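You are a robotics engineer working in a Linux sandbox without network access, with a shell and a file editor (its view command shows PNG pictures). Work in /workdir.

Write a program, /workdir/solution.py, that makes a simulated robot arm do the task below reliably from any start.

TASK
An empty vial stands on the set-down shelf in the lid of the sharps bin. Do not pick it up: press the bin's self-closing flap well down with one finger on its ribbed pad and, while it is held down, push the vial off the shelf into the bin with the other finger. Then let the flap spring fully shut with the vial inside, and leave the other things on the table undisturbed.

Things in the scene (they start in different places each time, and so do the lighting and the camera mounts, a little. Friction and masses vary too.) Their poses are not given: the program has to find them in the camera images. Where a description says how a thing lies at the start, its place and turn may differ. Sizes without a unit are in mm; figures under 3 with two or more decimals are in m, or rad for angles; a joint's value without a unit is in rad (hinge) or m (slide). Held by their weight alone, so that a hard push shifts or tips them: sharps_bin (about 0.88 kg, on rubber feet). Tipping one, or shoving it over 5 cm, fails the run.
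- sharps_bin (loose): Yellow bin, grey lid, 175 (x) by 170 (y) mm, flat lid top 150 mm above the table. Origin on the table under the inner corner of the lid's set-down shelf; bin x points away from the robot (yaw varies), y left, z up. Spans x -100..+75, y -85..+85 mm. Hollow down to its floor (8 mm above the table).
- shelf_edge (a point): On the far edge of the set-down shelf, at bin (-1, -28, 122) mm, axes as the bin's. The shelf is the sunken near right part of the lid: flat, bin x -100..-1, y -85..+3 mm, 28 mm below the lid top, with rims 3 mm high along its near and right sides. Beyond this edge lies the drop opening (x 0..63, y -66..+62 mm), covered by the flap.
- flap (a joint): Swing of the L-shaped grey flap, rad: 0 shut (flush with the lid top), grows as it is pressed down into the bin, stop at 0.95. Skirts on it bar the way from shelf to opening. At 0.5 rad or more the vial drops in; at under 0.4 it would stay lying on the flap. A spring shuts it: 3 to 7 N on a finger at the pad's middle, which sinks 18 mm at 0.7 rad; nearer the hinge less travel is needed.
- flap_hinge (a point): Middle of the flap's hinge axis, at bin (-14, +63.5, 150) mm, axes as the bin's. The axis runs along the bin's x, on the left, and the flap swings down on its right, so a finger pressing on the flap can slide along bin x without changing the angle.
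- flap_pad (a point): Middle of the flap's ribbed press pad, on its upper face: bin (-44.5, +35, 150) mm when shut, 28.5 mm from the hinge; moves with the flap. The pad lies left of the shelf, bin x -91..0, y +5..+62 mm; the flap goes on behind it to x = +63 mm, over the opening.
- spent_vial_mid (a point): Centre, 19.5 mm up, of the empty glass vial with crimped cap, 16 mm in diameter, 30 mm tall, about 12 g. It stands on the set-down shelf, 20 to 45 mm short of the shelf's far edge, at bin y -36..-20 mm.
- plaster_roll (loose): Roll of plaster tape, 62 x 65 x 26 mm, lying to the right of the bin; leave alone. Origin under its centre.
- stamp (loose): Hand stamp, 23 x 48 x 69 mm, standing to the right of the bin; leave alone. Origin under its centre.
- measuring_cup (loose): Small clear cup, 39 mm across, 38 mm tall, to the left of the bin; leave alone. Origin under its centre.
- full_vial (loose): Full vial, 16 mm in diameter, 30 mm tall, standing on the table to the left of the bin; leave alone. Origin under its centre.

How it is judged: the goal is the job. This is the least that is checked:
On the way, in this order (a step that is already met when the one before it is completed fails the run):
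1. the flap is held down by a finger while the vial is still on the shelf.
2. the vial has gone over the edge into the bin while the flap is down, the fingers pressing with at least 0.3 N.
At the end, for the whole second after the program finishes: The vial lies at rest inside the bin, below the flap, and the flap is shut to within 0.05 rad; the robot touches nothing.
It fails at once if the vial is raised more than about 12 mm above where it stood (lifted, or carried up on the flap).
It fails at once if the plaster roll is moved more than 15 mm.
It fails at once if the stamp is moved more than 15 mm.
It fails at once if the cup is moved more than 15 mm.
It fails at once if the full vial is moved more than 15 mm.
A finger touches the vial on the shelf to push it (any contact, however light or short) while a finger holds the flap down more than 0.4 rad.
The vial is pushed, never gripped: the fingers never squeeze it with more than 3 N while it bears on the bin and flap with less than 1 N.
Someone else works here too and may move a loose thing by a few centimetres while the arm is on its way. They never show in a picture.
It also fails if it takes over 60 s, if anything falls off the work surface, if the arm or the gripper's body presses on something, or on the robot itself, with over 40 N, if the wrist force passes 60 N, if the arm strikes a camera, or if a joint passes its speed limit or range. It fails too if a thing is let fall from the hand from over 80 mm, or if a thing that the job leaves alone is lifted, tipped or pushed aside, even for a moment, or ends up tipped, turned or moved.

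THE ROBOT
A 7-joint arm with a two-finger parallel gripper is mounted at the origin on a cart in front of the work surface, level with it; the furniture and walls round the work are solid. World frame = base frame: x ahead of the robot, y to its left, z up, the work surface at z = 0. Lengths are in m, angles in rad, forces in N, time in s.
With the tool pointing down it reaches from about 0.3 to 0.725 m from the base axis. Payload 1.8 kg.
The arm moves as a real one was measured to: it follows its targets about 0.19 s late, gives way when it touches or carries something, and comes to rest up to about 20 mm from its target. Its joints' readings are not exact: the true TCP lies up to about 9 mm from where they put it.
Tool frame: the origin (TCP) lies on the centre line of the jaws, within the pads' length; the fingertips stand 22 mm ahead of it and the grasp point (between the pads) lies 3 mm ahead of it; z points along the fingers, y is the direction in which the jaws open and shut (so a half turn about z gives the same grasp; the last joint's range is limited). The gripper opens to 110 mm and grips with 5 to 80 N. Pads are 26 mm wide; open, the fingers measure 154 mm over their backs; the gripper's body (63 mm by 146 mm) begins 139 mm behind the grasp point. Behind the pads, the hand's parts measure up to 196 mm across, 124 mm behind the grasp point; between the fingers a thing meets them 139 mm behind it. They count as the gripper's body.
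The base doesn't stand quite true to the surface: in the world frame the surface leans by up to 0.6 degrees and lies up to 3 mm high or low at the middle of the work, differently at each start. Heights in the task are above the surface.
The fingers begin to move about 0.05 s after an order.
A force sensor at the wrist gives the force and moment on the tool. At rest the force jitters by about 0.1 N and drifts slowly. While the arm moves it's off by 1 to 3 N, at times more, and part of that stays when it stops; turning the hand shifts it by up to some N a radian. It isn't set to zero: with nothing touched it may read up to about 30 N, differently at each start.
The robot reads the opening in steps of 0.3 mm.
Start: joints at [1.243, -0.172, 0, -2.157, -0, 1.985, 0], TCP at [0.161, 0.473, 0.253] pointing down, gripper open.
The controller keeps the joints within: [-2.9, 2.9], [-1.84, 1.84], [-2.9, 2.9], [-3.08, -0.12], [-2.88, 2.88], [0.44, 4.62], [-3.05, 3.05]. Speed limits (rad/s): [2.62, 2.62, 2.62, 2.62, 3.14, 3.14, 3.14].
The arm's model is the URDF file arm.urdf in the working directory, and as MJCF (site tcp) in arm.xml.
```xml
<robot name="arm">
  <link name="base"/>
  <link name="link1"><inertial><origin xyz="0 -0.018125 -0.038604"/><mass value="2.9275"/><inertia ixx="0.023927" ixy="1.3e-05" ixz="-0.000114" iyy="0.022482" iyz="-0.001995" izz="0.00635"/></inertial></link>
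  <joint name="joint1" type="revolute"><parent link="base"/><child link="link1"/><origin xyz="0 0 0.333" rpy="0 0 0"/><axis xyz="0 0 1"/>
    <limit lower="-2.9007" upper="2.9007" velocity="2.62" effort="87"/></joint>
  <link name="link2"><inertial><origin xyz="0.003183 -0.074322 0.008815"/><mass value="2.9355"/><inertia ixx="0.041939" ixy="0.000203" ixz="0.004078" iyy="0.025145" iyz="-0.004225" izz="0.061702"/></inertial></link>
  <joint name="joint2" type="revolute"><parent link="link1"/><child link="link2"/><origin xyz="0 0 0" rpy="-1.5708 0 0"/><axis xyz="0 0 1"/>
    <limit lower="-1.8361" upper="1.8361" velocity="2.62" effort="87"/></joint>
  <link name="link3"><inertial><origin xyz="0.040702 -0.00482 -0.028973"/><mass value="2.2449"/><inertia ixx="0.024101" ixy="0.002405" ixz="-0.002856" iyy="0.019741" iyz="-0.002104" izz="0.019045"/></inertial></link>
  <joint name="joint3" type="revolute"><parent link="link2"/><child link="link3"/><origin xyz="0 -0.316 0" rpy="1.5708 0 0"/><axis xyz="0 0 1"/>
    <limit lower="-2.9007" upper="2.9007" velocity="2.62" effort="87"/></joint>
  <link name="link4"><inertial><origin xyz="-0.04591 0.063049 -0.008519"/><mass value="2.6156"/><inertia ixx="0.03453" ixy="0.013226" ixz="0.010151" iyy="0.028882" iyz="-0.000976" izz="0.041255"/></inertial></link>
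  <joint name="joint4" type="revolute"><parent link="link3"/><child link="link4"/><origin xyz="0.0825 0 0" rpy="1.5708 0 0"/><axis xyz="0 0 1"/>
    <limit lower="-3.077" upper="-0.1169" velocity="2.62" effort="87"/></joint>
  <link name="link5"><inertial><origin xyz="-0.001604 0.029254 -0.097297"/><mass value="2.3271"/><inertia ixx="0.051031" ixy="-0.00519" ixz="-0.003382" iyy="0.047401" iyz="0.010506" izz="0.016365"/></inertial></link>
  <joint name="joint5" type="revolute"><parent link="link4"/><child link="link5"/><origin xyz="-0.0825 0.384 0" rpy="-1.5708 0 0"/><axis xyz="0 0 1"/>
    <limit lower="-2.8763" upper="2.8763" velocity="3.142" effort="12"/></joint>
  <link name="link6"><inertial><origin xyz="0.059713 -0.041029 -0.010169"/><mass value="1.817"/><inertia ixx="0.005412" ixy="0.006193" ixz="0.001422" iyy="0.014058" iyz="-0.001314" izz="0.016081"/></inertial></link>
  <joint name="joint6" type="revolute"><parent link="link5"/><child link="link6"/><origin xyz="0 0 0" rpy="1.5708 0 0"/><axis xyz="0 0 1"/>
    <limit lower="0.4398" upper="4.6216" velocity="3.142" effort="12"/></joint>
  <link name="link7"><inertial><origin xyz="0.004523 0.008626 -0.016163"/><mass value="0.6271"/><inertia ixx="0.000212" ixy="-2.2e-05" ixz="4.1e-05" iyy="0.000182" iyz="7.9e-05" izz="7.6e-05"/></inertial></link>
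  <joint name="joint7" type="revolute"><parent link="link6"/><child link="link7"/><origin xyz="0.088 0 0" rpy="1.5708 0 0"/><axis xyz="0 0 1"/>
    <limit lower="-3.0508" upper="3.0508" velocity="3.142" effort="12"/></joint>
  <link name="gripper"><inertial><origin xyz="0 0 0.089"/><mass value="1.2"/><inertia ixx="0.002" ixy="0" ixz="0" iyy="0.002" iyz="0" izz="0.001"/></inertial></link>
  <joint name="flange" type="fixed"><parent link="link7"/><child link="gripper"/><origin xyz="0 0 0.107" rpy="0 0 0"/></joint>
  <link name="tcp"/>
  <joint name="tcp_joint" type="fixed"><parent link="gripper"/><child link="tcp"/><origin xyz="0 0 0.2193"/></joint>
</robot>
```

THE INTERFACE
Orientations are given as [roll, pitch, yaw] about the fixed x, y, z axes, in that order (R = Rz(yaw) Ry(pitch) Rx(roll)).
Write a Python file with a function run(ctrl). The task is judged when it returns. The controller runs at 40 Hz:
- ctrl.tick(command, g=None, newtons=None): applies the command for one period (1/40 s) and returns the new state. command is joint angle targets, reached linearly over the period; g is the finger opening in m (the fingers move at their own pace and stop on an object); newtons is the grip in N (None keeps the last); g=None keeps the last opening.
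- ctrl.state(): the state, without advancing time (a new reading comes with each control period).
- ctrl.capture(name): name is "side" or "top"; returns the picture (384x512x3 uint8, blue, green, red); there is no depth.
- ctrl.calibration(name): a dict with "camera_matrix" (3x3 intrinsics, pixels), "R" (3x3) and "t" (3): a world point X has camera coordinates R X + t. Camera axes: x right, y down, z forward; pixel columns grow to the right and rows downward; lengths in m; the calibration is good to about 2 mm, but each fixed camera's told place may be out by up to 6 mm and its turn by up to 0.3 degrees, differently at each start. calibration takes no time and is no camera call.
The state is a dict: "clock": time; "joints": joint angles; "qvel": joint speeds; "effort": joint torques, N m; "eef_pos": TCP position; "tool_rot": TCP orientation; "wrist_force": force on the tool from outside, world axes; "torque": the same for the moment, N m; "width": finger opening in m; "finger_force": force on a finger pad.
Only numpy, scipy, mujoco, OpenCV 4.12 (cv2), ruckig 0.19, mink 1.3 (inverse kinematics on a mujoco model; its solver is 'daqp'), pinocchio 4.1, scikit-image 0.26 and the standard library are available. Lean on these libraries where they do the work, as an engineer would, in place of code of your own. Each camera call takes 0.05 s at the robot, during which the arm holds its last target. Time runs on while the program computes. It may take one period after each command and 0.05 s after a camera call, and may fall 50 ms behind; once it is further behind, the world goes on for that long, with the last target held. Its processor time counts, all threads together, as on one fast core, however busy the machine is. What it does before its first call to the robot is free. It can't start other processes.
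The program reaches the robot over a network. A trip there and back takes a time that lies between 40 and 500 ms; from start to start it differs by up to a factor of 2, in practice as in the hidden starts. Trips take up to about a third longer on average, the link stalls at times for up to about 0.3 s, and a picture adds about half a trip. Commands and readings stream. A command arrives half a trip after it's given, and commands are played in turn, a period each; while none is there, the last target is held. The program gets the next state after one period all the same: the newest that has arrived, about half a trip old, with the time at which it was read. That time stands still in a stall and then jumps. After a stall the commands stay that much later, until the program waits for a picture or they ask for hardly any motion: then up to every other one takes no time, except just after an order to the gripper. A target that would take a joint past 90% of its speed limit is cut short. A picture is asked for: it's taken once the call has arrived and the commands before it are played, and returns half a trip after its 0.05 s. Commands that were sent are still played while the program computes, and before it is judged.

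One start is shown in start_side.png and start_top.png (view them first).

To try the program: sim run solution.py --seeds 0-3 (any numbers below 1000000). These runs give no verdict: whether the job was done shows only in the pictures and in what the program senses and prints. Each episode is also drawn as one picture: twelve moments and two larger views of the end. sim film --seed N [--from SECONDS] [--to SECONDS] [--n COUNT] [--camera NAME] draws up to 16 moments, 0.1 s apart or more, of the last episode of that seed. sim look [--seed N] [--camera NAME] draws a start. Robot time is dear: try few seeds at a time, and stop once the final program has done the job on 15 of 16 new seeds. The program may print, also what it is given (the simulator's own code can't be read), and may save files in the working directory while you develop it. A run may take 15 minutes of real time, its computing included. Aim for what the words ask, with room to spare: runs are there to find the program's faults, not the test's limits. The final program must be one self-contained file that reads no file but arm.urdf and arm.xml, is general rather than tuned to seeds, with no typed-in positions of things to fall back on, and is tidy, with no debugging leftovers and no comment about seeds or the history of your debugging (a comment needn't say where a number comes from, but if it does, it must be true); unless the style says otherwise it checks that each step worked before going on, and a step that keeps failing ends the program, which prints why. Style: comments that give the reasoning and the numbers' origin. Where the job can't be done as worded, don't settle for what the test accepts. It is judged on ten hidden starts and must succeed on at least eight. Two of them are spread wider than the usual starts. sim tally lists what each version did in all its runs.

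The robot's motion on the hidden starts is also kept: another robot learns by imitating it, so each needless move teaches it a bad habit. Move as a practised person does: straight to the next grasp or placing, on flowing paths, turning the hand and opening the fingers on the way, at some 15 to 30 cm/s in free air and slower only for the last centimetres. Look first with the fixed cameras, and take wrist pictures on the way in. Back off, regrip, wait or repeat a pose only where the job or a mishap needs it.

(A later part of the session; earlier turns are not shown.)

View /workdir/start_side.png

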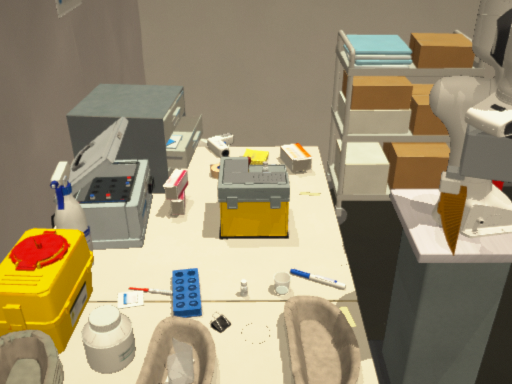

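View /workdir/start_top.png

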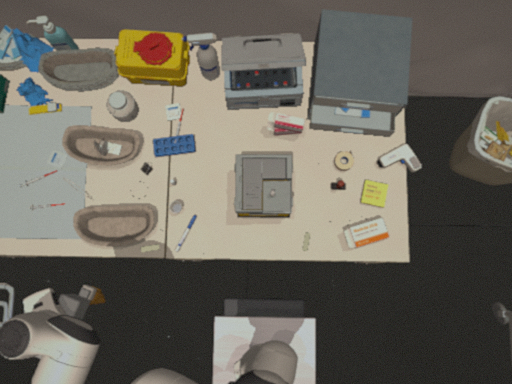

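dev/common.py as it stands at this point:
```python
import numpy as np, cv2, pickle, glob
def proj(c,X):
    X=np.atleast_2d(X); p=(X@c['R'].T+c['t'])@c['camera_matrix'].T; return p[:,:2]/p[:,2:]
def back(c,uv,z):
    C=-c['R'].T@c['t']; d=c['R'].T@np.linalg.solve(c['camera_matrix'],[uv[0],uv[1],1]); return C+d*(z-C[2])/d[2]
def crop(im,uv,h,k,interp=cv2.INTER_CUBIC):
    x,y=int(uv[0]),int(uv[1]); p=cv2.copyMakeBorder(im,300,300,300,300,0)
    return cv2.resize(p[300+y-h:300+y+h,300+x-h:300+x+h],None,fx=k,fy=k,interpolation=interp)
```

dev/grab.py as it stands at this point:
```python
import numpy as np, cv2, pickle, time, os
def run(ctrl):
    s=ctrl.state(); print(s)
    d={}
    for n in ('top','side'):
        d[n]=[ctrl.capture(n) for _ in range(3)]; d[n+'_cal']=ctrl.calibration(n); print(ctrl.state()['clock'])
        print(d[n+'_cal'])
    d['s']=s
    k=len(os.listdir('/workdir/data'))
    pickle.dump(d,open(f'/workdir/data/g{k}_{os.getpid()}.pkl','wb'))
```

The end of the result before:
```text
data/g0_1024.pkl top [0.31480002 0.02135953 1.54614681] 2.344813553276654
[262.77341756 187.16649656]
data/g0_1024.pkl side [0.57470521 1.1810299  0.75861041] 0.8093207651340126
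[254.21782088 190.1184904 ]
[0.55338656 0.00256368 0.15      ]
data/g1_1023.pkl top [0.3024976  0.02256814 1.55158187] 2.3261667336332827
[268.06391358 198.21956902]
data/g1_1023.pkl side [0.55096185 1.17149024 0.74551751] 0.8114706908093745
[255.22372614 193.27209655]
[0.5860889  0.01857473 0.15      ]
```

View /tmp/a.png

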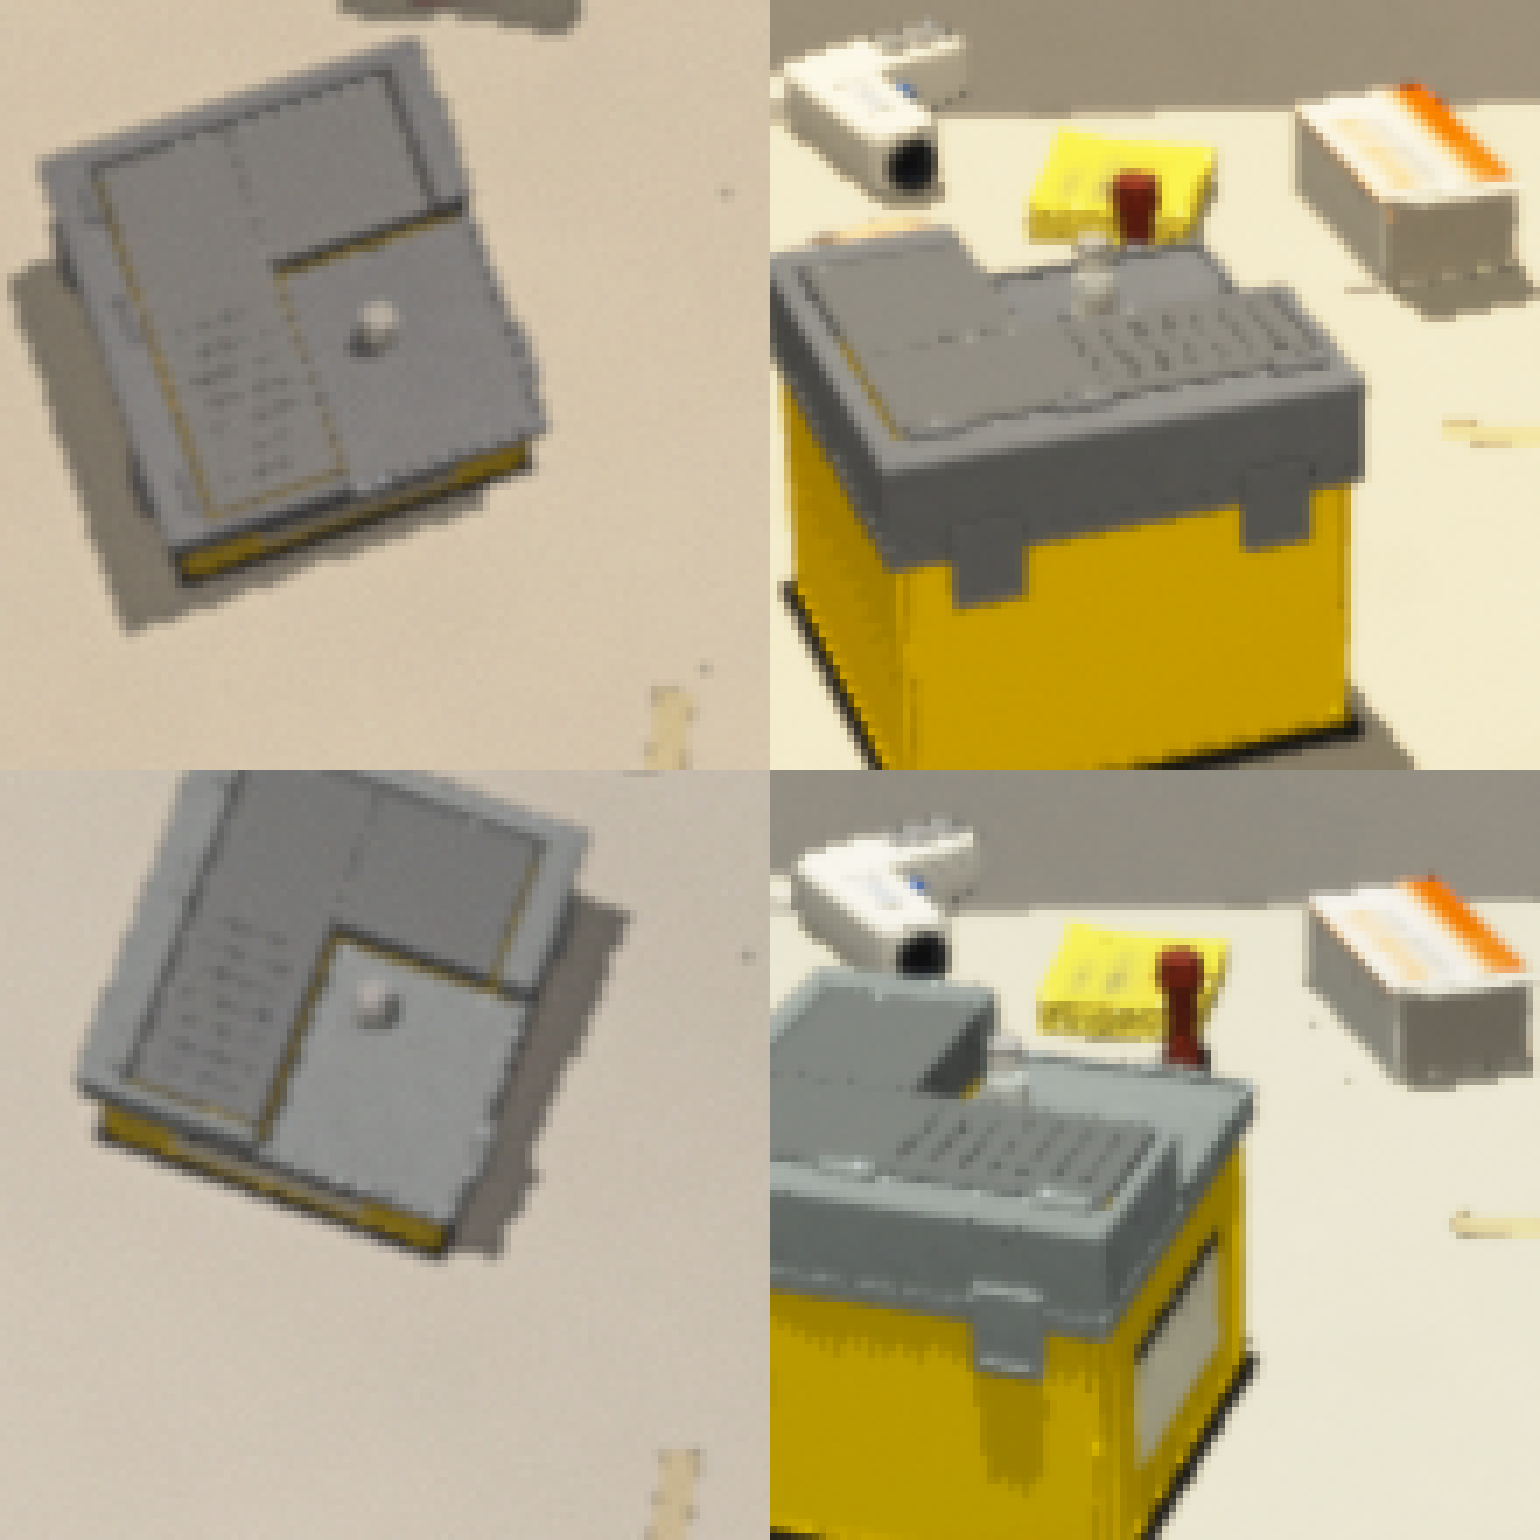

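```bash
cd /workdir; cat > dev/explore.py <<'E'
import numpy as np, cv2, pickle, time, os, mujoco
from scipy.spatial.transform import Rotation as Rot, Slerp
m=mujoco.MjModel.from_xml_path('/workdir/arm.xml'); d=mujoco.MjData(m)
def fk(q):
    d.qpos[:]=q; mujoco.mj_kinematics(m,d); mujoco.mj_comPos(m,d); return d.site_xpos[0].copy(), d.site_xmat[0].reshape(3,3).copy()
def ik(p,R,q):
    q=q.copy()
    for i in range(20):
        pp,RR=fk(q); J=np.zeros((6,7)); mujoco.mj_jacSite(m,d,J[:3],J[3:],0)
        e=np.r_[p-pp,Rot.from_matrix(R@RR.T).as_rotvec(),-q[2]]
        q+=np.linalg.solve(np.vstack([J,np.eye(7)[2]]),e)
        if abs(e).max()<1e-6: break
    return q
def ori(yaw,pitch=0,roll=0): return (Rot.from_euler('z',yaw)*Rot.from_euler('y',pitch)*Rot.from_euler('x',np.pi+roll)).as_matrix()
def run(ctrl):
    log=[]; pics=[]; S={'q':np.array([1.243,-0.172,0,-2.157,0,1.985,0])}
    def tick(q,g=None):
        s=ctrl.tick(q,g); log.append((q.copy(),s)); S['q']=q
    def move(p,R,T,g=None,hold=.8):
        p0,R0=fk(S['q']); sl=Slerp([0,1],Rot.from_matrix([R0,R])); n=int(T*40)
        for i in range(1,n+1):
            u=i/n; u=u**3*(10-15*u+6*u*u)
            tick(ik(p0+(np.array(p)-p0)*u,sl(u).as_matrix(),S['q']),g)
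        for i in range(int(hold*40)): tick(S['q'])
    def snap():
        a=ctrl.capture('top'); b=ctrl.capture('side'); s=ctrl.state(); pics.append(dict(top=a,side=b,s=s,k=len(log)))
        print(s['clock'],s['eef_pos'],(s['eef_pos']-fk(S['q'])[0])*1e3,s['width'],s['wrist_force'])
    snap()
    move([.47,.48,.33],ori(1.45),2); snap()
    move([.47,.48,.33],ori(.7),1.2); snap()
    move([.47,.48,.33],ori(-.12),1.2); snap()
    move([.5,.2,.23],ori(0,0,-.3),2); snap()
    move([.5,.15,.23],ori(0.3,0,0),1.2); snap()
    move([.48,.0,.22],ori(0.3,-.45,0),1.5); snap()
    move([.48,.0,.2],ori(0.3),1.5); snap()
    move([.48,.0,.2],ori(0.3),.1,g=.06); snap()
    move([.48+.057,.018,.2],ori(0.3),2); snap()
    move([.48+.057,.018,.24],ori(0.3),2); snap()
    move([.48+.057,.018,.2],ori(0.3),2); snap()
    pickle.dump(dict(log=log,pics=pics,cal={n:ctrl.calibration(n) for n in('top','side')}),open('/workdir/data/ex0.pkl','wb'))
E
time sim run dev/explore.py --seeds 0; python -c "
import sys; sys.path.insert(0,'dev')
from common import *
D=pickle.load(open('data/ex0.pkl','rb'))
P=D['pics']
r=[crop(p['side'],proj(D['cal']['side'],p['s']['eef_pos']+[0,0,.06])[0],85,3) for p in P[1:10]]
cv2.imwrite('/tmp/a.png',np.vstack([np.hstack(r[i:i+3]) for i in (0,3,6)]))
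r=[crop(p['top'],proj(D['cal']['top'],p['s']['eef_pos']+[0,0,.06])[0],85,3) for p in P[1:10]]
cv2.imwrite('/tmp/b.png',np.vstack([np.hstack(r[i:i+3]) for i in (0,3,6)]))
"
```

View /tmp/a.png

View /tmp/b.png

```text
seed 0: ran (33.2 s, 0.07 s of it while the program computed)
  peaks (forces smoothed over 0.04 s; joint_speed as a share of its limit): {'wrist_N': 1.15, 'joint_speed': 0.38}
  printed:
    0.4667 [0.16087146 0.47305799 0.2496432 ] [-0.08027241 -0.25342149 -3.49268437] 0.110556 [  5.55796701  10.78872303 -18.1532724 ]
    3.7833 [0.47005328 0.48190317 0.32310291] [ 0.05328278  1.90316669 -6.89708892] 0.110556 [  5.44225389  10.8482289  -18.42753758]
    6.3 [0.4704654  0.48164615 0.32326819] [ 0.46540333  1.64615035 -6.73180813] 0.110556 [  5.90730958  10.76858536 -18.38710549]
    8.825 [0.47047788 0.4816503  0.3232479 ] [ 0.47787957  1.65030087 -6.75210399] 0.110556 [  6.32306791  10.25668399 -18.20089331]
    12.15 [0.50082098 0.20629015 0.22264704] [ 0.82097873  6.29014786 -7.35295637] 0.110556 [  6.21103426  10.29534677 -18.52519092]
    14.675 [0.50422099 0.1482399  0.22358763] [ 4.22099473 -1.76010487 -6.41236991] 0.110556 [  6.21773107  10.6483952  -18.22876617]
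    17.5083 [0.4815046  0.00179788 0.21224315] [ 1.50459689  1.79787873 -7.7568486 ] 0.110556 [  6.3175459   10.61474133 -18.1327578 ]
    20.3083 [0.48079955 0.00110529 0.19233372] [ 0.79955496  1.10528666 -7.66628471] 0.110556 [  6.16091834  10.88061506 -18.07737695]
    21.775 [0.48079782 0.0011053  0.19233376] [ 0.79782224  1.10530037 -7.6662379 ] 0.05994 [  6.28364943  10.80958436 -18.14325187]
    25.1167 [0.53713519 0.01897788 0.1930082 ] [ 0.13518815  0.97788238 -6.99180055] 0.05994 [  6.17054674  10.34089726 -18.06425052]
    28.4167 [0.5427809  0.01960279 0.22779252] [  5.78089741   1.60278848 -12.20747819] 0.05994 [  6.19096578  10.87740544 -18.23339426]
    31.7583 [0.53526497 0.01904298 0.19812409] [-1.73503059  1.04298454 -1.87591122] 0.05994 [  6.23018995  10.67807464 -17.663314  ]
seed 0 drawn, picture: /workdir/pics/film_3_0.png
1 run

real	1m43.242s
user	0m0.032s
sys	0m0.020s
```

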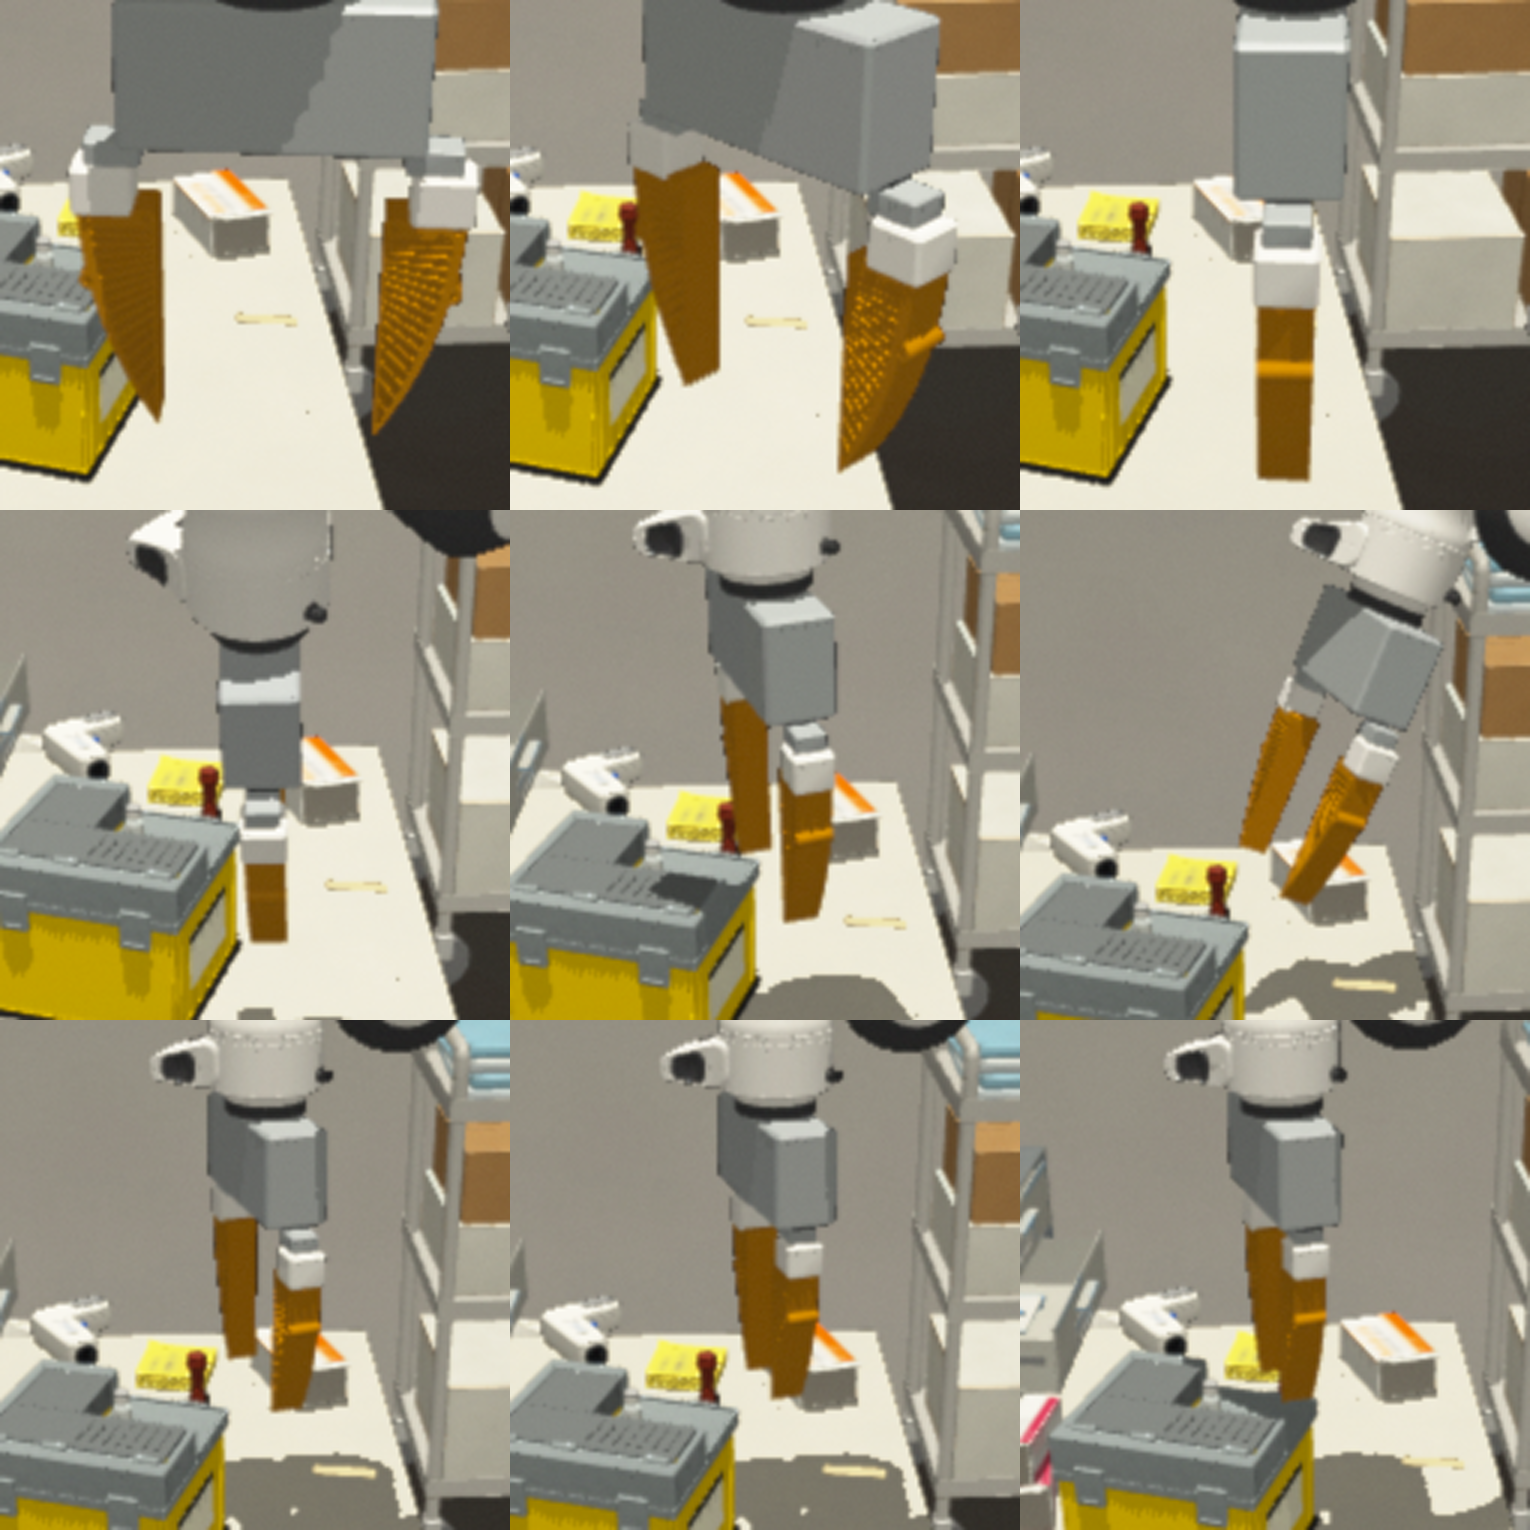

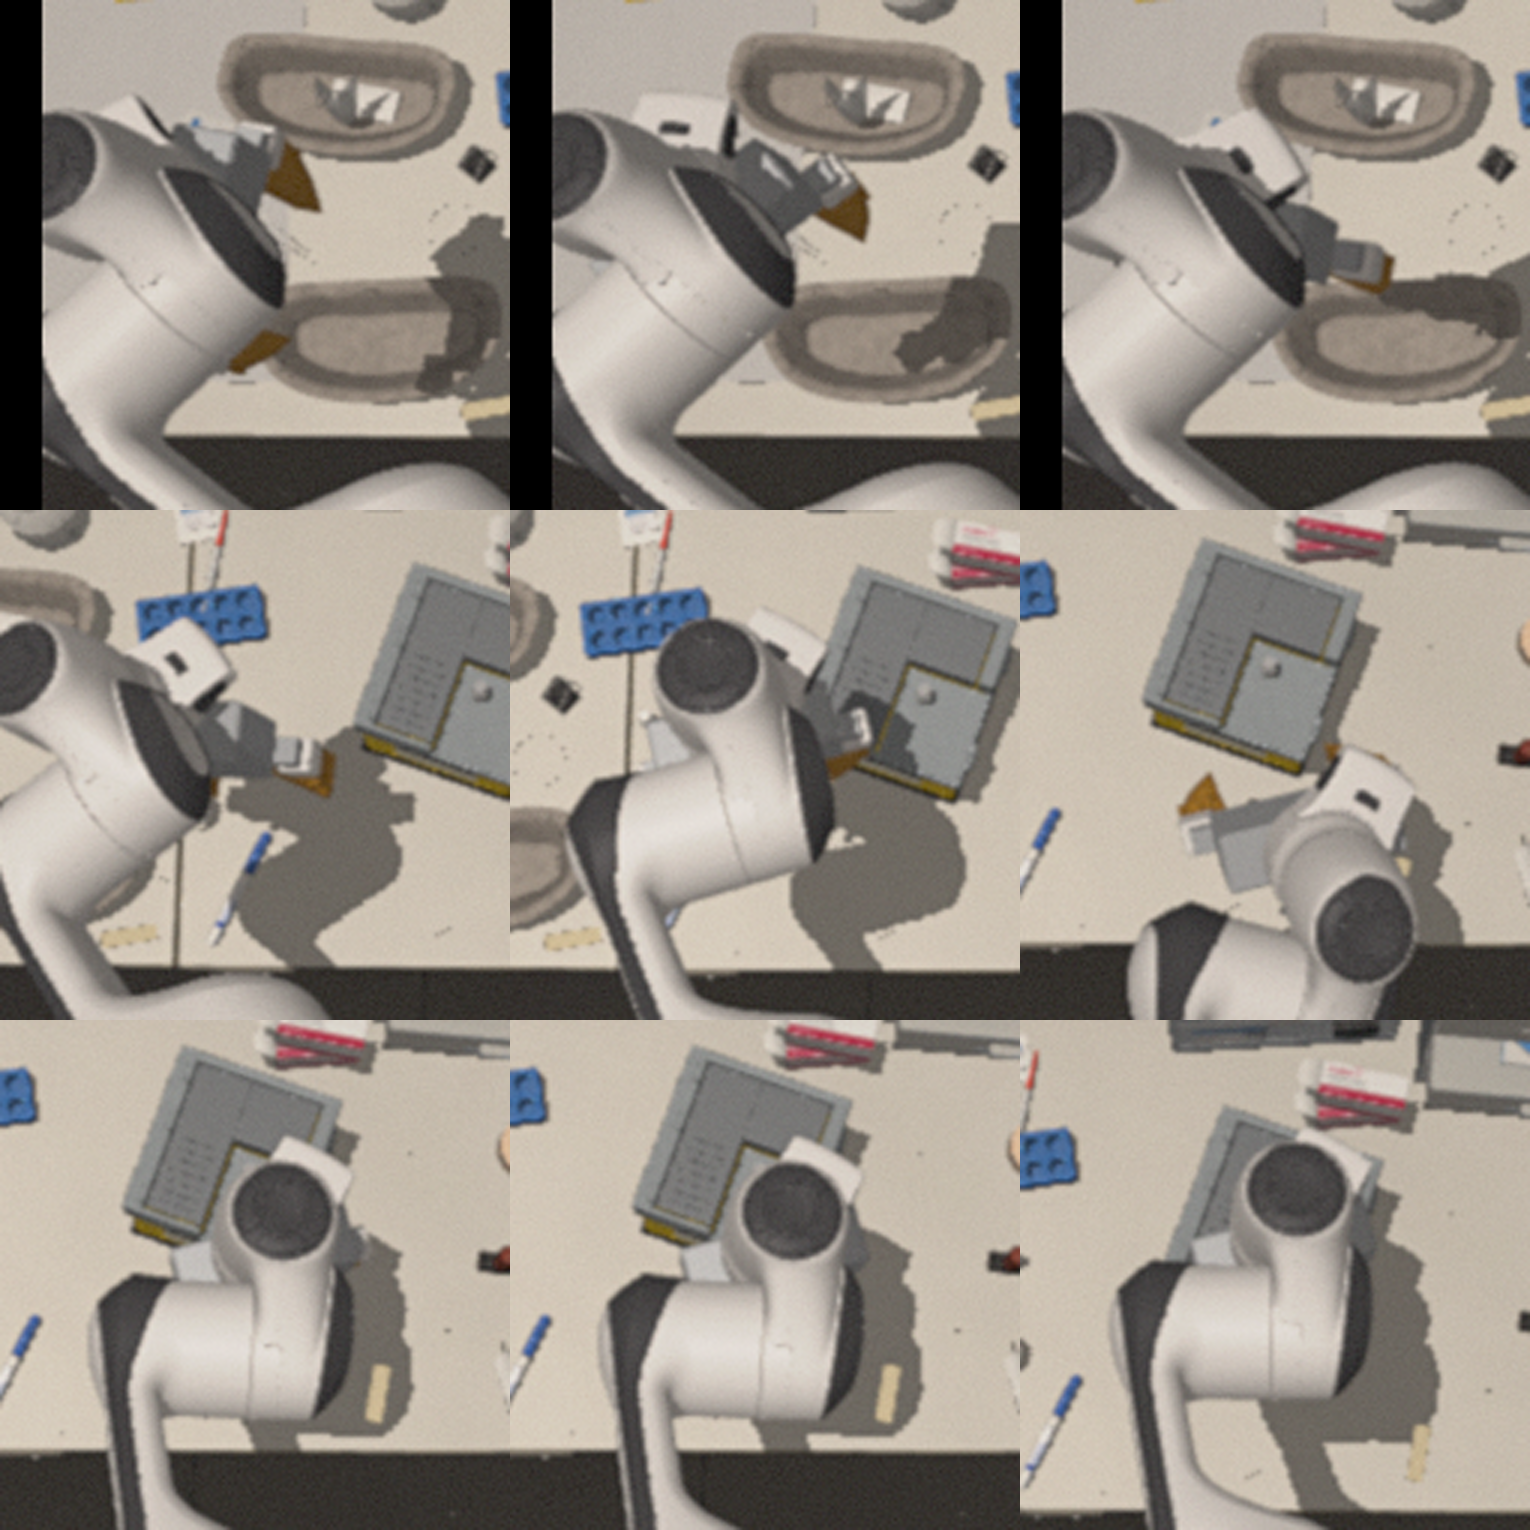

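```bash
cd /workdir; python -c "import matplotlib; print(matplotlib.__version__)"; cat > dev/plot.py <<'E'
import numpy as np, cv2
COL=[(200,0,0),(0,150,0),(0,0,220),(0,140,200),(150,0,150),(120,120,0),(0,0,0)]
def plot(panels,fn,W=1500,H=210):
    out=[]
    for title,t,Y in panels:
        Y=np.asarray(Y,float).reshape(len(t),-1); t=np.asarray(t,float); im=np.full((H,W,3),255,np.uint8)
        lo,hi=np.nanmin(Y),np.nanmax(Y); hi+=1e-9
        X=lambda x:60+(x-t.min())/(np.ptp(t))*(W-70); V=lambda y:H-15-(y-lo)/(hi-lo)*(H-30)
        def ticks(a,b,n):
            s=10**np.floor(np.log10((b-a)/n)); s*=min([1,2,5,10],key=lambda k:abs(k*s-(b-a)/n)); return np.arange(np.ceil(a/s)*s,b,s)
        for y in ticks(lo,hi,7): cv2.line(im,(60,int(V(y))),(W,int(V(y))),(225,)*3); cv2.putText(im,'%.4g'%round(y,6),(2,int(V(y))+4),0,.4,(0,0,0))
        for x in ticks(t.min(),t.max(),20): cv2.line(im,(int(X(x)),0),(int(X(x)),H),(225,)*3); cv2.putText(im,'%.4g'%x,(int(X(x)),H-3),0,.4,(0,0,0))
        for k in range(Y.shape[1]): cv2.polylines(im,[np.c_[X(t),V(np.nan_to_num(Y[:,k]))].astype(np.int32)],False,COL[k%7],1,cv2.LINE_AA)
        cv2.putText(im,title,(70,14),0,.5,(0,0,0)); out.append(im)
    cv2.imwrite(fn,np.vstack(out))
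E
python -c "
import sys; sys.path.insert(0,'dev')
from common import *; from plot import plot; from explore import *
D=pickle.load(open('data/ex0.pkl','rb')); L=D['log']
t=np.array([s['clock'] for q,s in L]); Q=np.array([q for q,s in L]); q=np.array([s['joints'] for _,s in L]); tau=np.array([s['effort'] for _,s in L]); F=np.array([s['wrist_force'] for _,s in L])
print(np.round(np.diff(t)[:160],3))
G=[]
for x in q:
    d.qpos[:]=x; d.qvel[:]=0; mujoco.mj_forward(m,d); G.append(d.qfrc_bias.copy())
G=np.array(G)
np.set_printoptions(precision=2,suppress=True,linewidth=200)
for p in D['pics'][1:]:
    k=p['k']-1; print((Q[k]-q[k])*1e3,(tau-G)[k-5:k].mean(0))
k=np.arange(len(t))
plot([('err mrad',k,(Q-q)*1e3),('tau-g',k,tau-G),('F',k,F-F[0]),('pos err',k[700:],np.array([s['eef_pos']-fk(a)[0] for a,s in L])[700:]*1e3),('err',k[700:],(Q-q)[700:]*1e3),('tau',k[700:],(tau-G)[700:])],'/tmp/a.png')
"
```

View /tmp/a.png

```text
[0.025 0.025 0.033 0.017 0.033 0.017 0.025 0.025 0.033 0.025 0.025 0.017
 0.033 0.025 0.025 0.025 0.025 0.017 0.033 0.017 0.025 0.025 0.033 0.025
 0.008 0.025 0.042 0.017 0.033 0.008 0.025 0.042 0.025 0.017 0.033 0.025
 0.017 0.033 0.025 0.025 0.025 0.017 0.033 0.025 0.025 0.025 0.008 0.042
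 0.025 0.025 0.025 0.025 0.025 0.025 0.025 0.025 0.017 0.025 0.033 0.025
 0.025 0.025 0.025 0.025 0.025 0.008 0.042 0.025 0.025 0.025 0.025 0.017
 0.025 0.025 0.017 0.042 0.025 0.025 0.025 0.025 0.025 0.025 0.025 0.025
 0.025 0.025 0.025 0.025 0.025 0.025 0.025 0.017 0.025 0.033 0.025 0.025
 0.025 0.025 0.025 0.025 0.025 0.017 0.033 0.025 0.025 0.025 0.025 0.025
 0.025 0.025 0.025 0.55  0.025 0.017 0.025 0.033 0.025 0.017 0.033 0.025
 0.025 0.025 0.025 0.017 0.033 0.025 0.025 0.025 0.017 0.033 0.025 0.025
 0.017 0.025 0.033 0.025 0.025 0.025 0.025 0.025 0.017 0.033 0.025 0.017
 0.033 0.025 0.025 0.008 0.025 0.042 0.025 0.025 0.025 0.025 0.025 0.017
 0.025 0.017 0.042 0.025]
[-10.71  13.09   9.38  39.55  -0.01 -36.72 -21.06] [-0.83 -1.44  0.24  2.15 -0.01 -0.83 -0.54]
[-10.    12.93   9.39  39.17  -0.   -36.68  22.55] [-1.31 -1.43 -0.26  2.14  0.07 -0.84  0.54]
[ -9.99  12.88   9.38  39.13  -0.01 -36.68  22.56] [-1.31 -1.44 -0.25  2.14  0.07 -0.84  0.54]
[-12.51 -37.69   9.47 -34.07 -14.98  17.58 -21.84] [-0.95 -3.54  0.03 -0.05 -0.9   0.44 -0.54]
[-12.59 -35.48   9.49 -28.99  17.96  15.64 -26.72] [-0.56 -3.26  0.4   0.07  0.74  0.54 -0.54]
[-14.39 -34.82  11.47 -20.23  22.46  10.84 -32.29] [-0.89 -2.63  0.23  0.29  0.71  0.79 -0.54]
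[  3.78   1.44   5.47  25.95 -24.28 -38.55  37.05] [ 0.51 -1.15  0.68  1.99 -0.92 -0.85  0.54]
[  3.78   1.44   5.46  25.94 -24.26 -38.51  37.04] [ 0.51 -1.15  0.68  2.   -0.92 -0.84  0.54]
[  2.99   5.32   5.46  29.02 -24.27 -38.6   36.35] [ 0.53 -1.04  0.69  2.01 -0.91 -0.85  0.54]
[  2.99 -19.09   5.46  11.38 -23.89 -38.11  35.2 ] [ 0.47 -3.32  0.64  2.06 -0.91 -0.86  0.54]
[  2.99 -10.18   5.46 -10.68 -23.44  15.95  34.43] [ 0.43 -1.03  0.59  0.08 -0.91  0.57  0.52]
Traceback (most recent call last):
  File "<string>", line 1, in <module>
    import matplotlib; print(matplotlib.__version__)
    ^^^^^^^^^^^^^^^^^
ModuleNotFoundError: No module named 'matplotlib'
```

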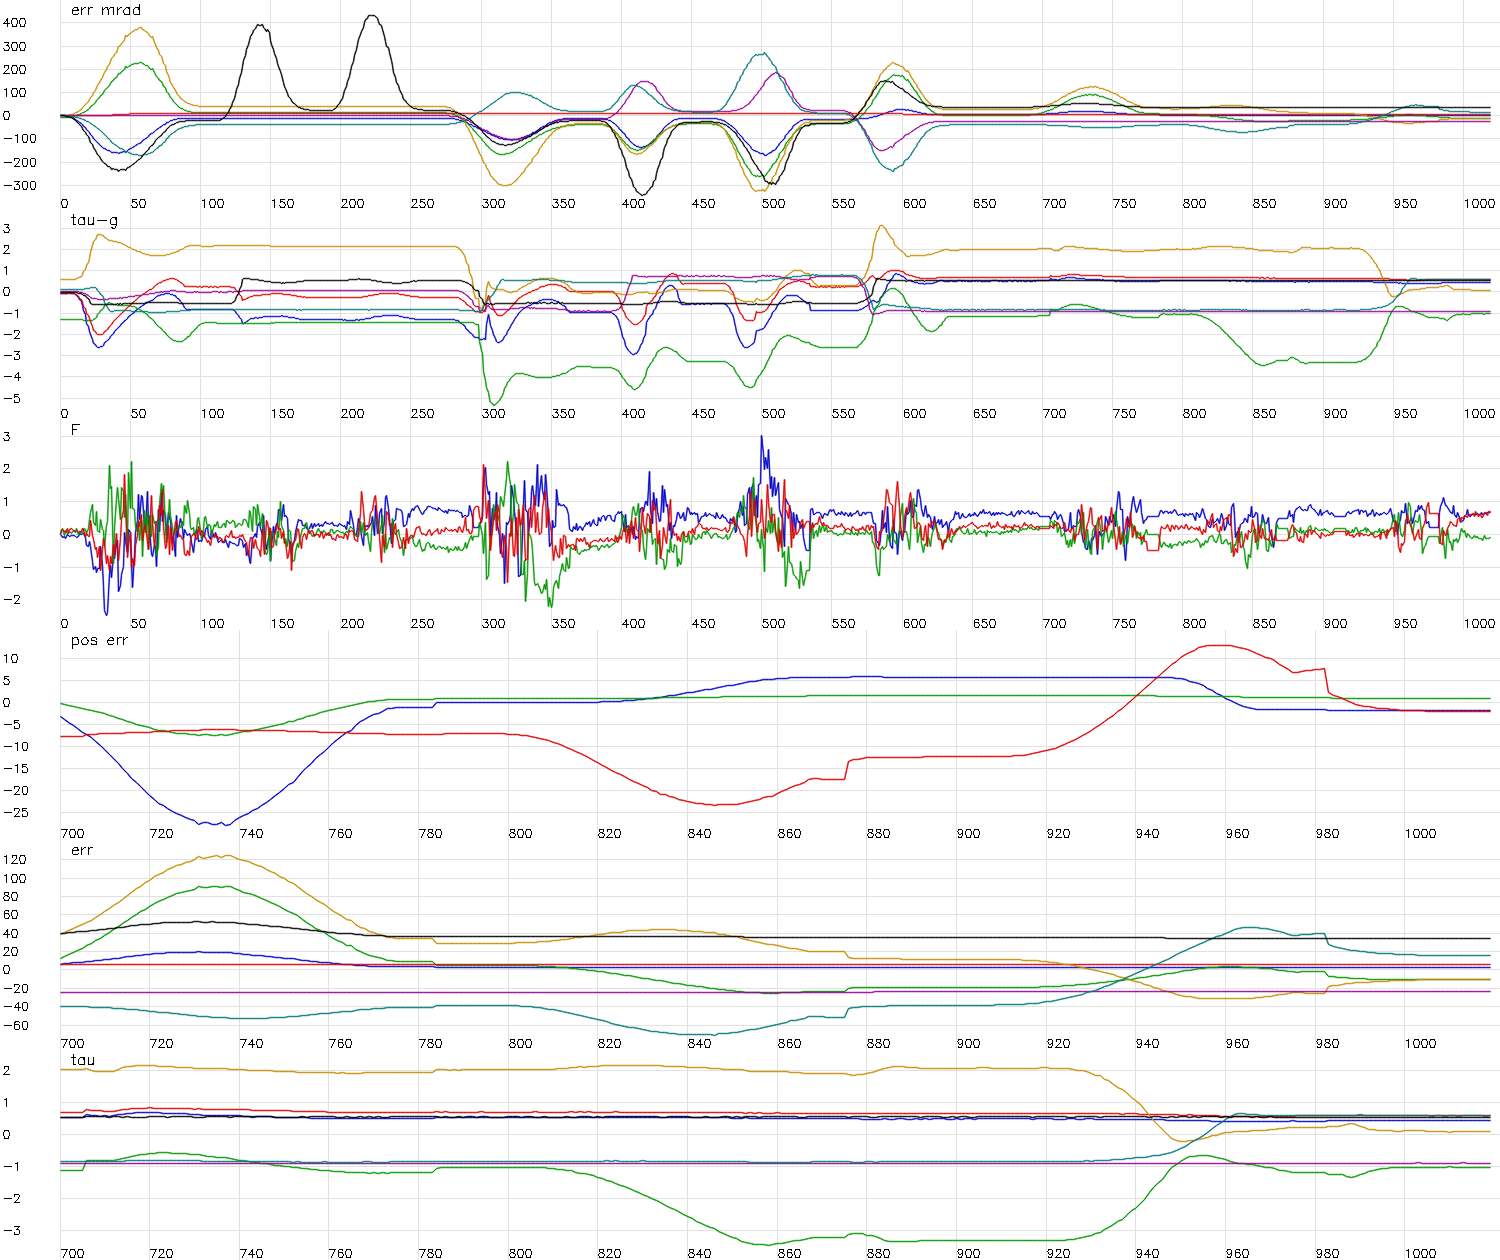

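```bash
cd /workdir; cat > dev/ident.py <<'E'
import sys; sys.path.insert(0,'dev')
from common import *; from plot import plot; from explore import *
np.set_printoptions(precision=3,suppress=True,linewidth=200)
D=pickle.load(open('data/ex0.pkl','rb')); L=D['log']
t=np.array([s['clock'] for q,s in L]); Q=np.array([q for q,s in L]); q=np.array([s['joints'] for _,s in L]); v=np.array([s['qvel'] for _,s in L]); tau=np.array([s['effort'] for _,s in L])
G=[];Js=[];C=[];Ms=[]
for x,vv in zip(q,v):
    d.qpos[:]=x; d.qvel[:]=0; mujoco.mj_forward(m,d); G.append(d.qfrc_bias.copy()); J=np.zeros((6,7))
    mujoco.mj_jac(m,d,J[:3],J[3:],d.site_xpos[0]-d.site_xmat[0].reshape(3,3)[:,2]*0.0,m.nbody-1); Js.append((J,d.site_xmat[0].reshape(3,3)[:,2].copy()))
    M=np.zeros((7,7)); 
    for i in range(7): mujoco.mj_mulM(m,d,M[i],np.eye(7)[i])
    Ms.append(M)
    d.qvel[:]=vv; mujoco.mj_forward(m,d); C.append(d.qfrc_bias-G[-1])
G=np.array(G);C=np.array(C)
def Jat(k,back):
    J,z=Js[k]; J=J.copy(); J[:3]+=np.cross(J[3:].T,-z*back).T; return J
ks=[p['k']-1 for p in D['pics'][1:]]
for back in (0,.1,.2193,.25):
    A=[];b=[]
    for k in ks:
        J=Jat(k,back); e=Q[k]-q[k]
        A.append(np.c_[np.diag(e),J[:3].T@J[:3]@e,J[3:].T@J[3:]@e,-J[2],np.eye(7)]); b.append((tau-G)[k-5:k].mean(0))
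    A=np.vstack(A);b=np.concatenate(b); x=np.linalg.lstsq(A,b,rcond=None)[0]; print(back,x,np.std(A@x-b))
# dynamic, first segments
back=.2193
for lag in np.arange(4,12,.5):
    A=[];b=[]
    for k in range(15,690):
        if t[k]-t[k-14]>.45: continue
        J=Jat(k,back); kk=k-lag+(t[k]-t[k-6:k+1].mean()-.075)*40; i=int(kk); e=Q[i]+(Q[i+1]-Q[i])*(kk-i)-q[k]
        A.append(np.c_[np.diag(e),J[:3].T@J[:3]@e,J[3:].T@J[3:]@e,-np.diag(v[k]),-J[:3].T@J[:3]@v[k],-J[3:].T@J[3:]@v[k]]); b.append((tau-G-C)[k])
    A=np.vstack(A);b=np.concatenate(b); x=np.linalg.lstsq(A,b,rcond=None)[0]; print(lag,x,np.std(A@x-b))
from scipy.signal import savgol_filter
a=np.gradient(savgol_filter(v,7,2,axis=0),.025,axis=0)
r=tau-G-C-np.einsum('kij,kj->ki',np.array(Ms),a)
for j in range(7):
    s=abs(v[:,j])>.03
    if s.sum()<5: continue
    A=np.c_[np.sign(v[s,j]),v[s,j],np.ones(s.sum())]; x=np.linalg.lstsq(A,r[s,j],rcond=None)[0]; print(j,s.sum(),x,np.std(A@x-r[s,j]))
plot([('r%d'%j,np.arange(len(t)),np.c_[r[:,j],np.clip(v[:,j]*10,-1,1)]) for j in range(7)],'/tmp/a.png')
E
python dev/ident.py
```

View /tmp/a.png

```text
0 [ 100.654   42.199 -142.117   34.129   33.192   23.037   13.747  186.391    7.563   -1.387    0.327   -0.124    1.58    -0.163    0.025   -0.052   -0.043] 0.20907916166720542
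0.1 [ 79.944  40.778 -75.164  28.83   35.197  25.31   11.187 324.918  12.239  -1.52    0.204   0.491   1.023  -0.562   0.037  -0.085  -0.035] 0.12867997945411638
0.2193 [ 41.635  30.796  51.893  25.77   35.377  25.123   9.838 389.189  14.701  -1.037  -0.141   0.435  -0.15   -0.514   0.025  -0.128  -0.031] 0.0255725036088413
0.25 [ 33.651  27.15   79.131  26.313  34.483  24.167  10.07  380.685  14.278  -0.733  -0.226   0.214  -0.414  -0.363   0.019  -0.132  -0.032] 0.04707876816514788
4.0 [ -4.075  27.968  24.4     9.054  19.767  22.191   5.092 285.103   3.407  -3.598   7.874  -0.905   2.821   3.292   4.621   0.785  65.127   0.731] 0.5609365433503414
4.5 [ -1.112  28.753  24.873  10.282  21.542  23.036   5.624 298.745   4.047  -2.729   7.976  -1.509   3.184   3.571   4.618   0.879  65.145   0.866] 0.5270059230569898
5.0 [  2.478  29.455  25.27   11.614  23.402  23.801   6.216 312.665   4.82   -1.772   8.038  -2.547   3.548   3.832   4.574   0.976  64.929   1.021] 0.49079541168155644
5.5 [  6.594  30.061  25.57   13.01   25.256  24.448   6.844 326.41    5.72   -0.775   8.052  -3.929   3.898   4.04    4.478   1.069  64.319   1.19 ] 0.45338997506168555
6.0 [ 11.31   30.54   25.781  14.461  27.081  24.984   7.507 340.268   6.771   0.26    8.017  -5.755   4.227   4.196   4.34    1.155  63.427   1.374] 0.41406627565651055
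6.5 [ 16.392  30.899  25.889  15.904  28.757  25.386   8.156 353.685   7.926   1.258   7.929  -7.881   4.512   4.266   4.154   1.222  62.09    1.557] 0.37455352166096173
7.0 [ 21.865  31.111  25.916  17.308  30.26   25.673   8.771 366.971   9.187   2.212   7.793 -10.418   4.747   4.256   3.932   1.266  60.431   1.733] 0.3344811814510615
7.5 [ 27.345  31.223  25.866  18.59   31.485  25.855   9.284 379.456  10.436   3.03    7.611 -13.159   4.908   4.142   3.675   1.273  58.296   1.877] 0.29670222439112987
8.0 [ 32.81   31.22   25.777  19.71   32.438  25.963   9.663 391.458  11.649   3.707   7.391 -16.229   4.99    3.944   3.397   1.241  55.819   1.984] 0.26190369821949216
8.5 [ 37.8    31.184  25.66   20.588  33.08   26.024   9.862 402.248  12.677   4.161   7.142 -19.359   4.98    3.658   3.099   1.164  52.866   2.026] 0.2344319965130839
9.0 [ 42.301  31.097  25.564  21.196  33.446  26.065   9.872 412.189  13.519   4.41    6.868 -22.702   4.881   3.308   2.792   1.049  49.58    2.012] 0.2162514182770436
9.5 [ 45.941  31.038  25.479  21.507  33.566  26.111   9.719 420.647  14.079   4.41    6.577 -25.944   4.695   2.904   2.476   0.905  45.863   1.932] 0.2106223516921397
10.0 [ 48.791  30.961  25.446  21.519  33.473  26.162   9.42  428.087  14.416   4.207   6.269 -29.277   4.434   2.467   2.157   0.743  41.862   1.804] 0.21702306854733347
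10.5 [ 50.717  30.919  25.418  21.274  33.246  26.231   9.063 434.098  14.516   3.809   5.946 -32.369   4.116   2.009   1.833   0.578  37.517   1.636] 0.23254378268730147
11.0 [ 51.868  30.846  25.436  20.786  32.888  26.307   8.653 439.216  14.46    3.27    5.607 -35.452   3.755   1.543   1.508   0.415  32.966   1.443] 0.25433673319165767
11.5 [ 52.367  30.775  25.419  20.142  32.507  26.393   8.288 443.25   14.275   2.63    5.251 -38.189   3.374   1.079   1.178   0.266  28.174   1.238] 0.27772534459026404
0 257 [ 0.953 -0.508 -0.354] 0.12083661675614973
1 353 [ 1.353 -0.482 -2.285] 0.35265155415878024
3 436 [ 0.966 -0.072  1.085] 0.12022071773504275
4 183 [ 0.774 -0.003 -0.064] 0.06014268325348431
5 327 [ 0.701 -0.047 -0.131] 0.08317052254939596
6 373 [ 0.541 -0.035 -0.007] 0.025296861882272318
```

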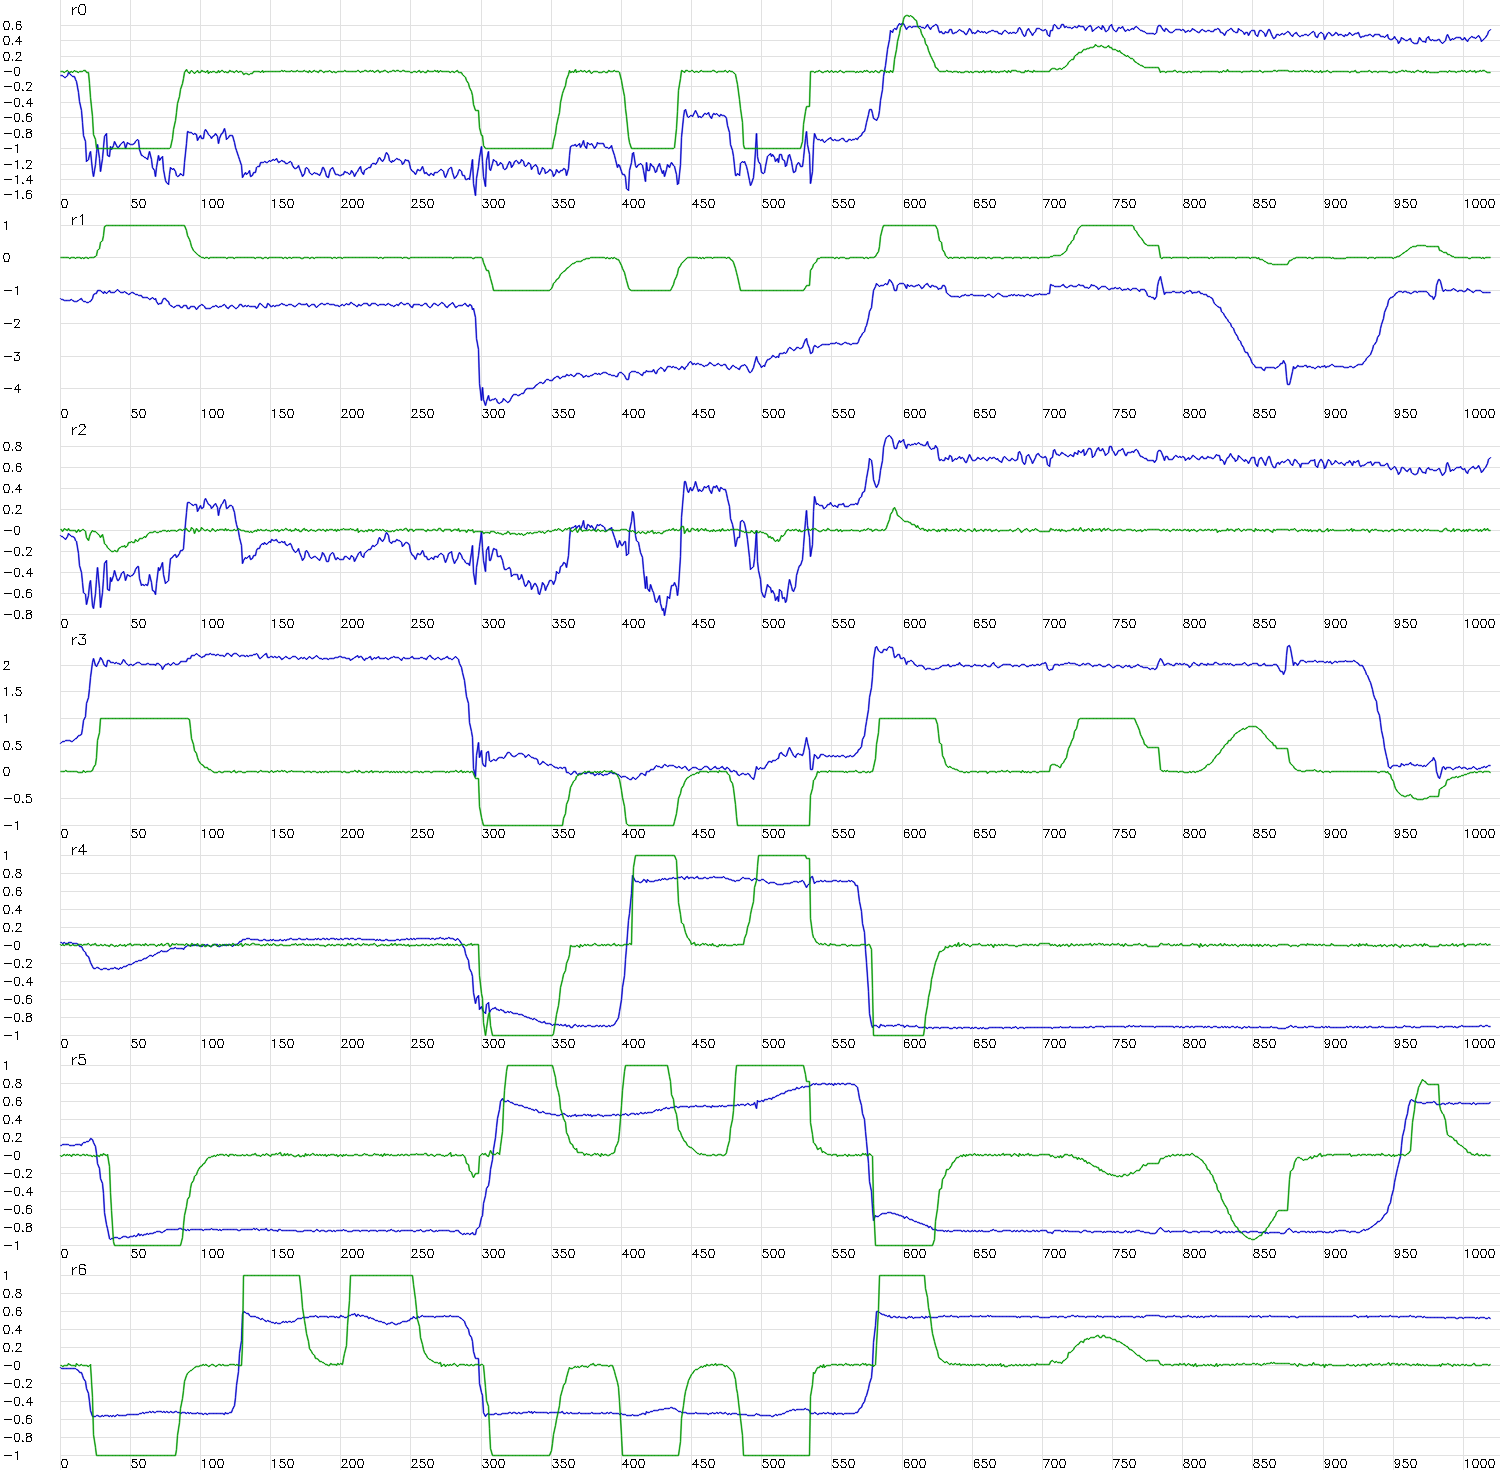

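```bash
cd /workdir; sed -i 's/for _ in range(3)/for _ in range(1)/; s/^.*print(d\[n.*$//; s/; print(s)//' dev/grab.py; sim run dev/grab.py --seeds 2-9 | grep -v peaks; ls data/*.pkl
```

```text
seed 2: ran (1.81 s)
  printed:
    0.1833
    0.4417
seed 3: ran (1.79 s)
  printed:
    0.1917
    0.4333
seed 4: ran (1.82 s)
  printed:
    0.1833
    0.4583
seed 5: ran (1.88 s)
  printed:
    0.1917
    0.5
seed 6: ran (1.88 s)
  printed:
    0.175
    0.5
seed 7: ran (1.77 s)
  printed:
    0.1833
    0.4083
seed 8: ran (1.96 s)
  printed:
    0.225
    0.5667
seed 9: ran (2.08 s, 0.09 s of it while the program computed)
  printed:
    0.35
    0.675
8 run
data/ex0.pkl
data/g0_1024.pkl
data/g19_1414.pkl
data/g1_1023.pkl
data/g20_1409.pkl
data/g21_1415.pkl
data/g22_1413.pkl
data/g23_1444.pkl
data/g24_1447.pkl
data/g25_1450.pkl
data/g26_1453.pkl
```

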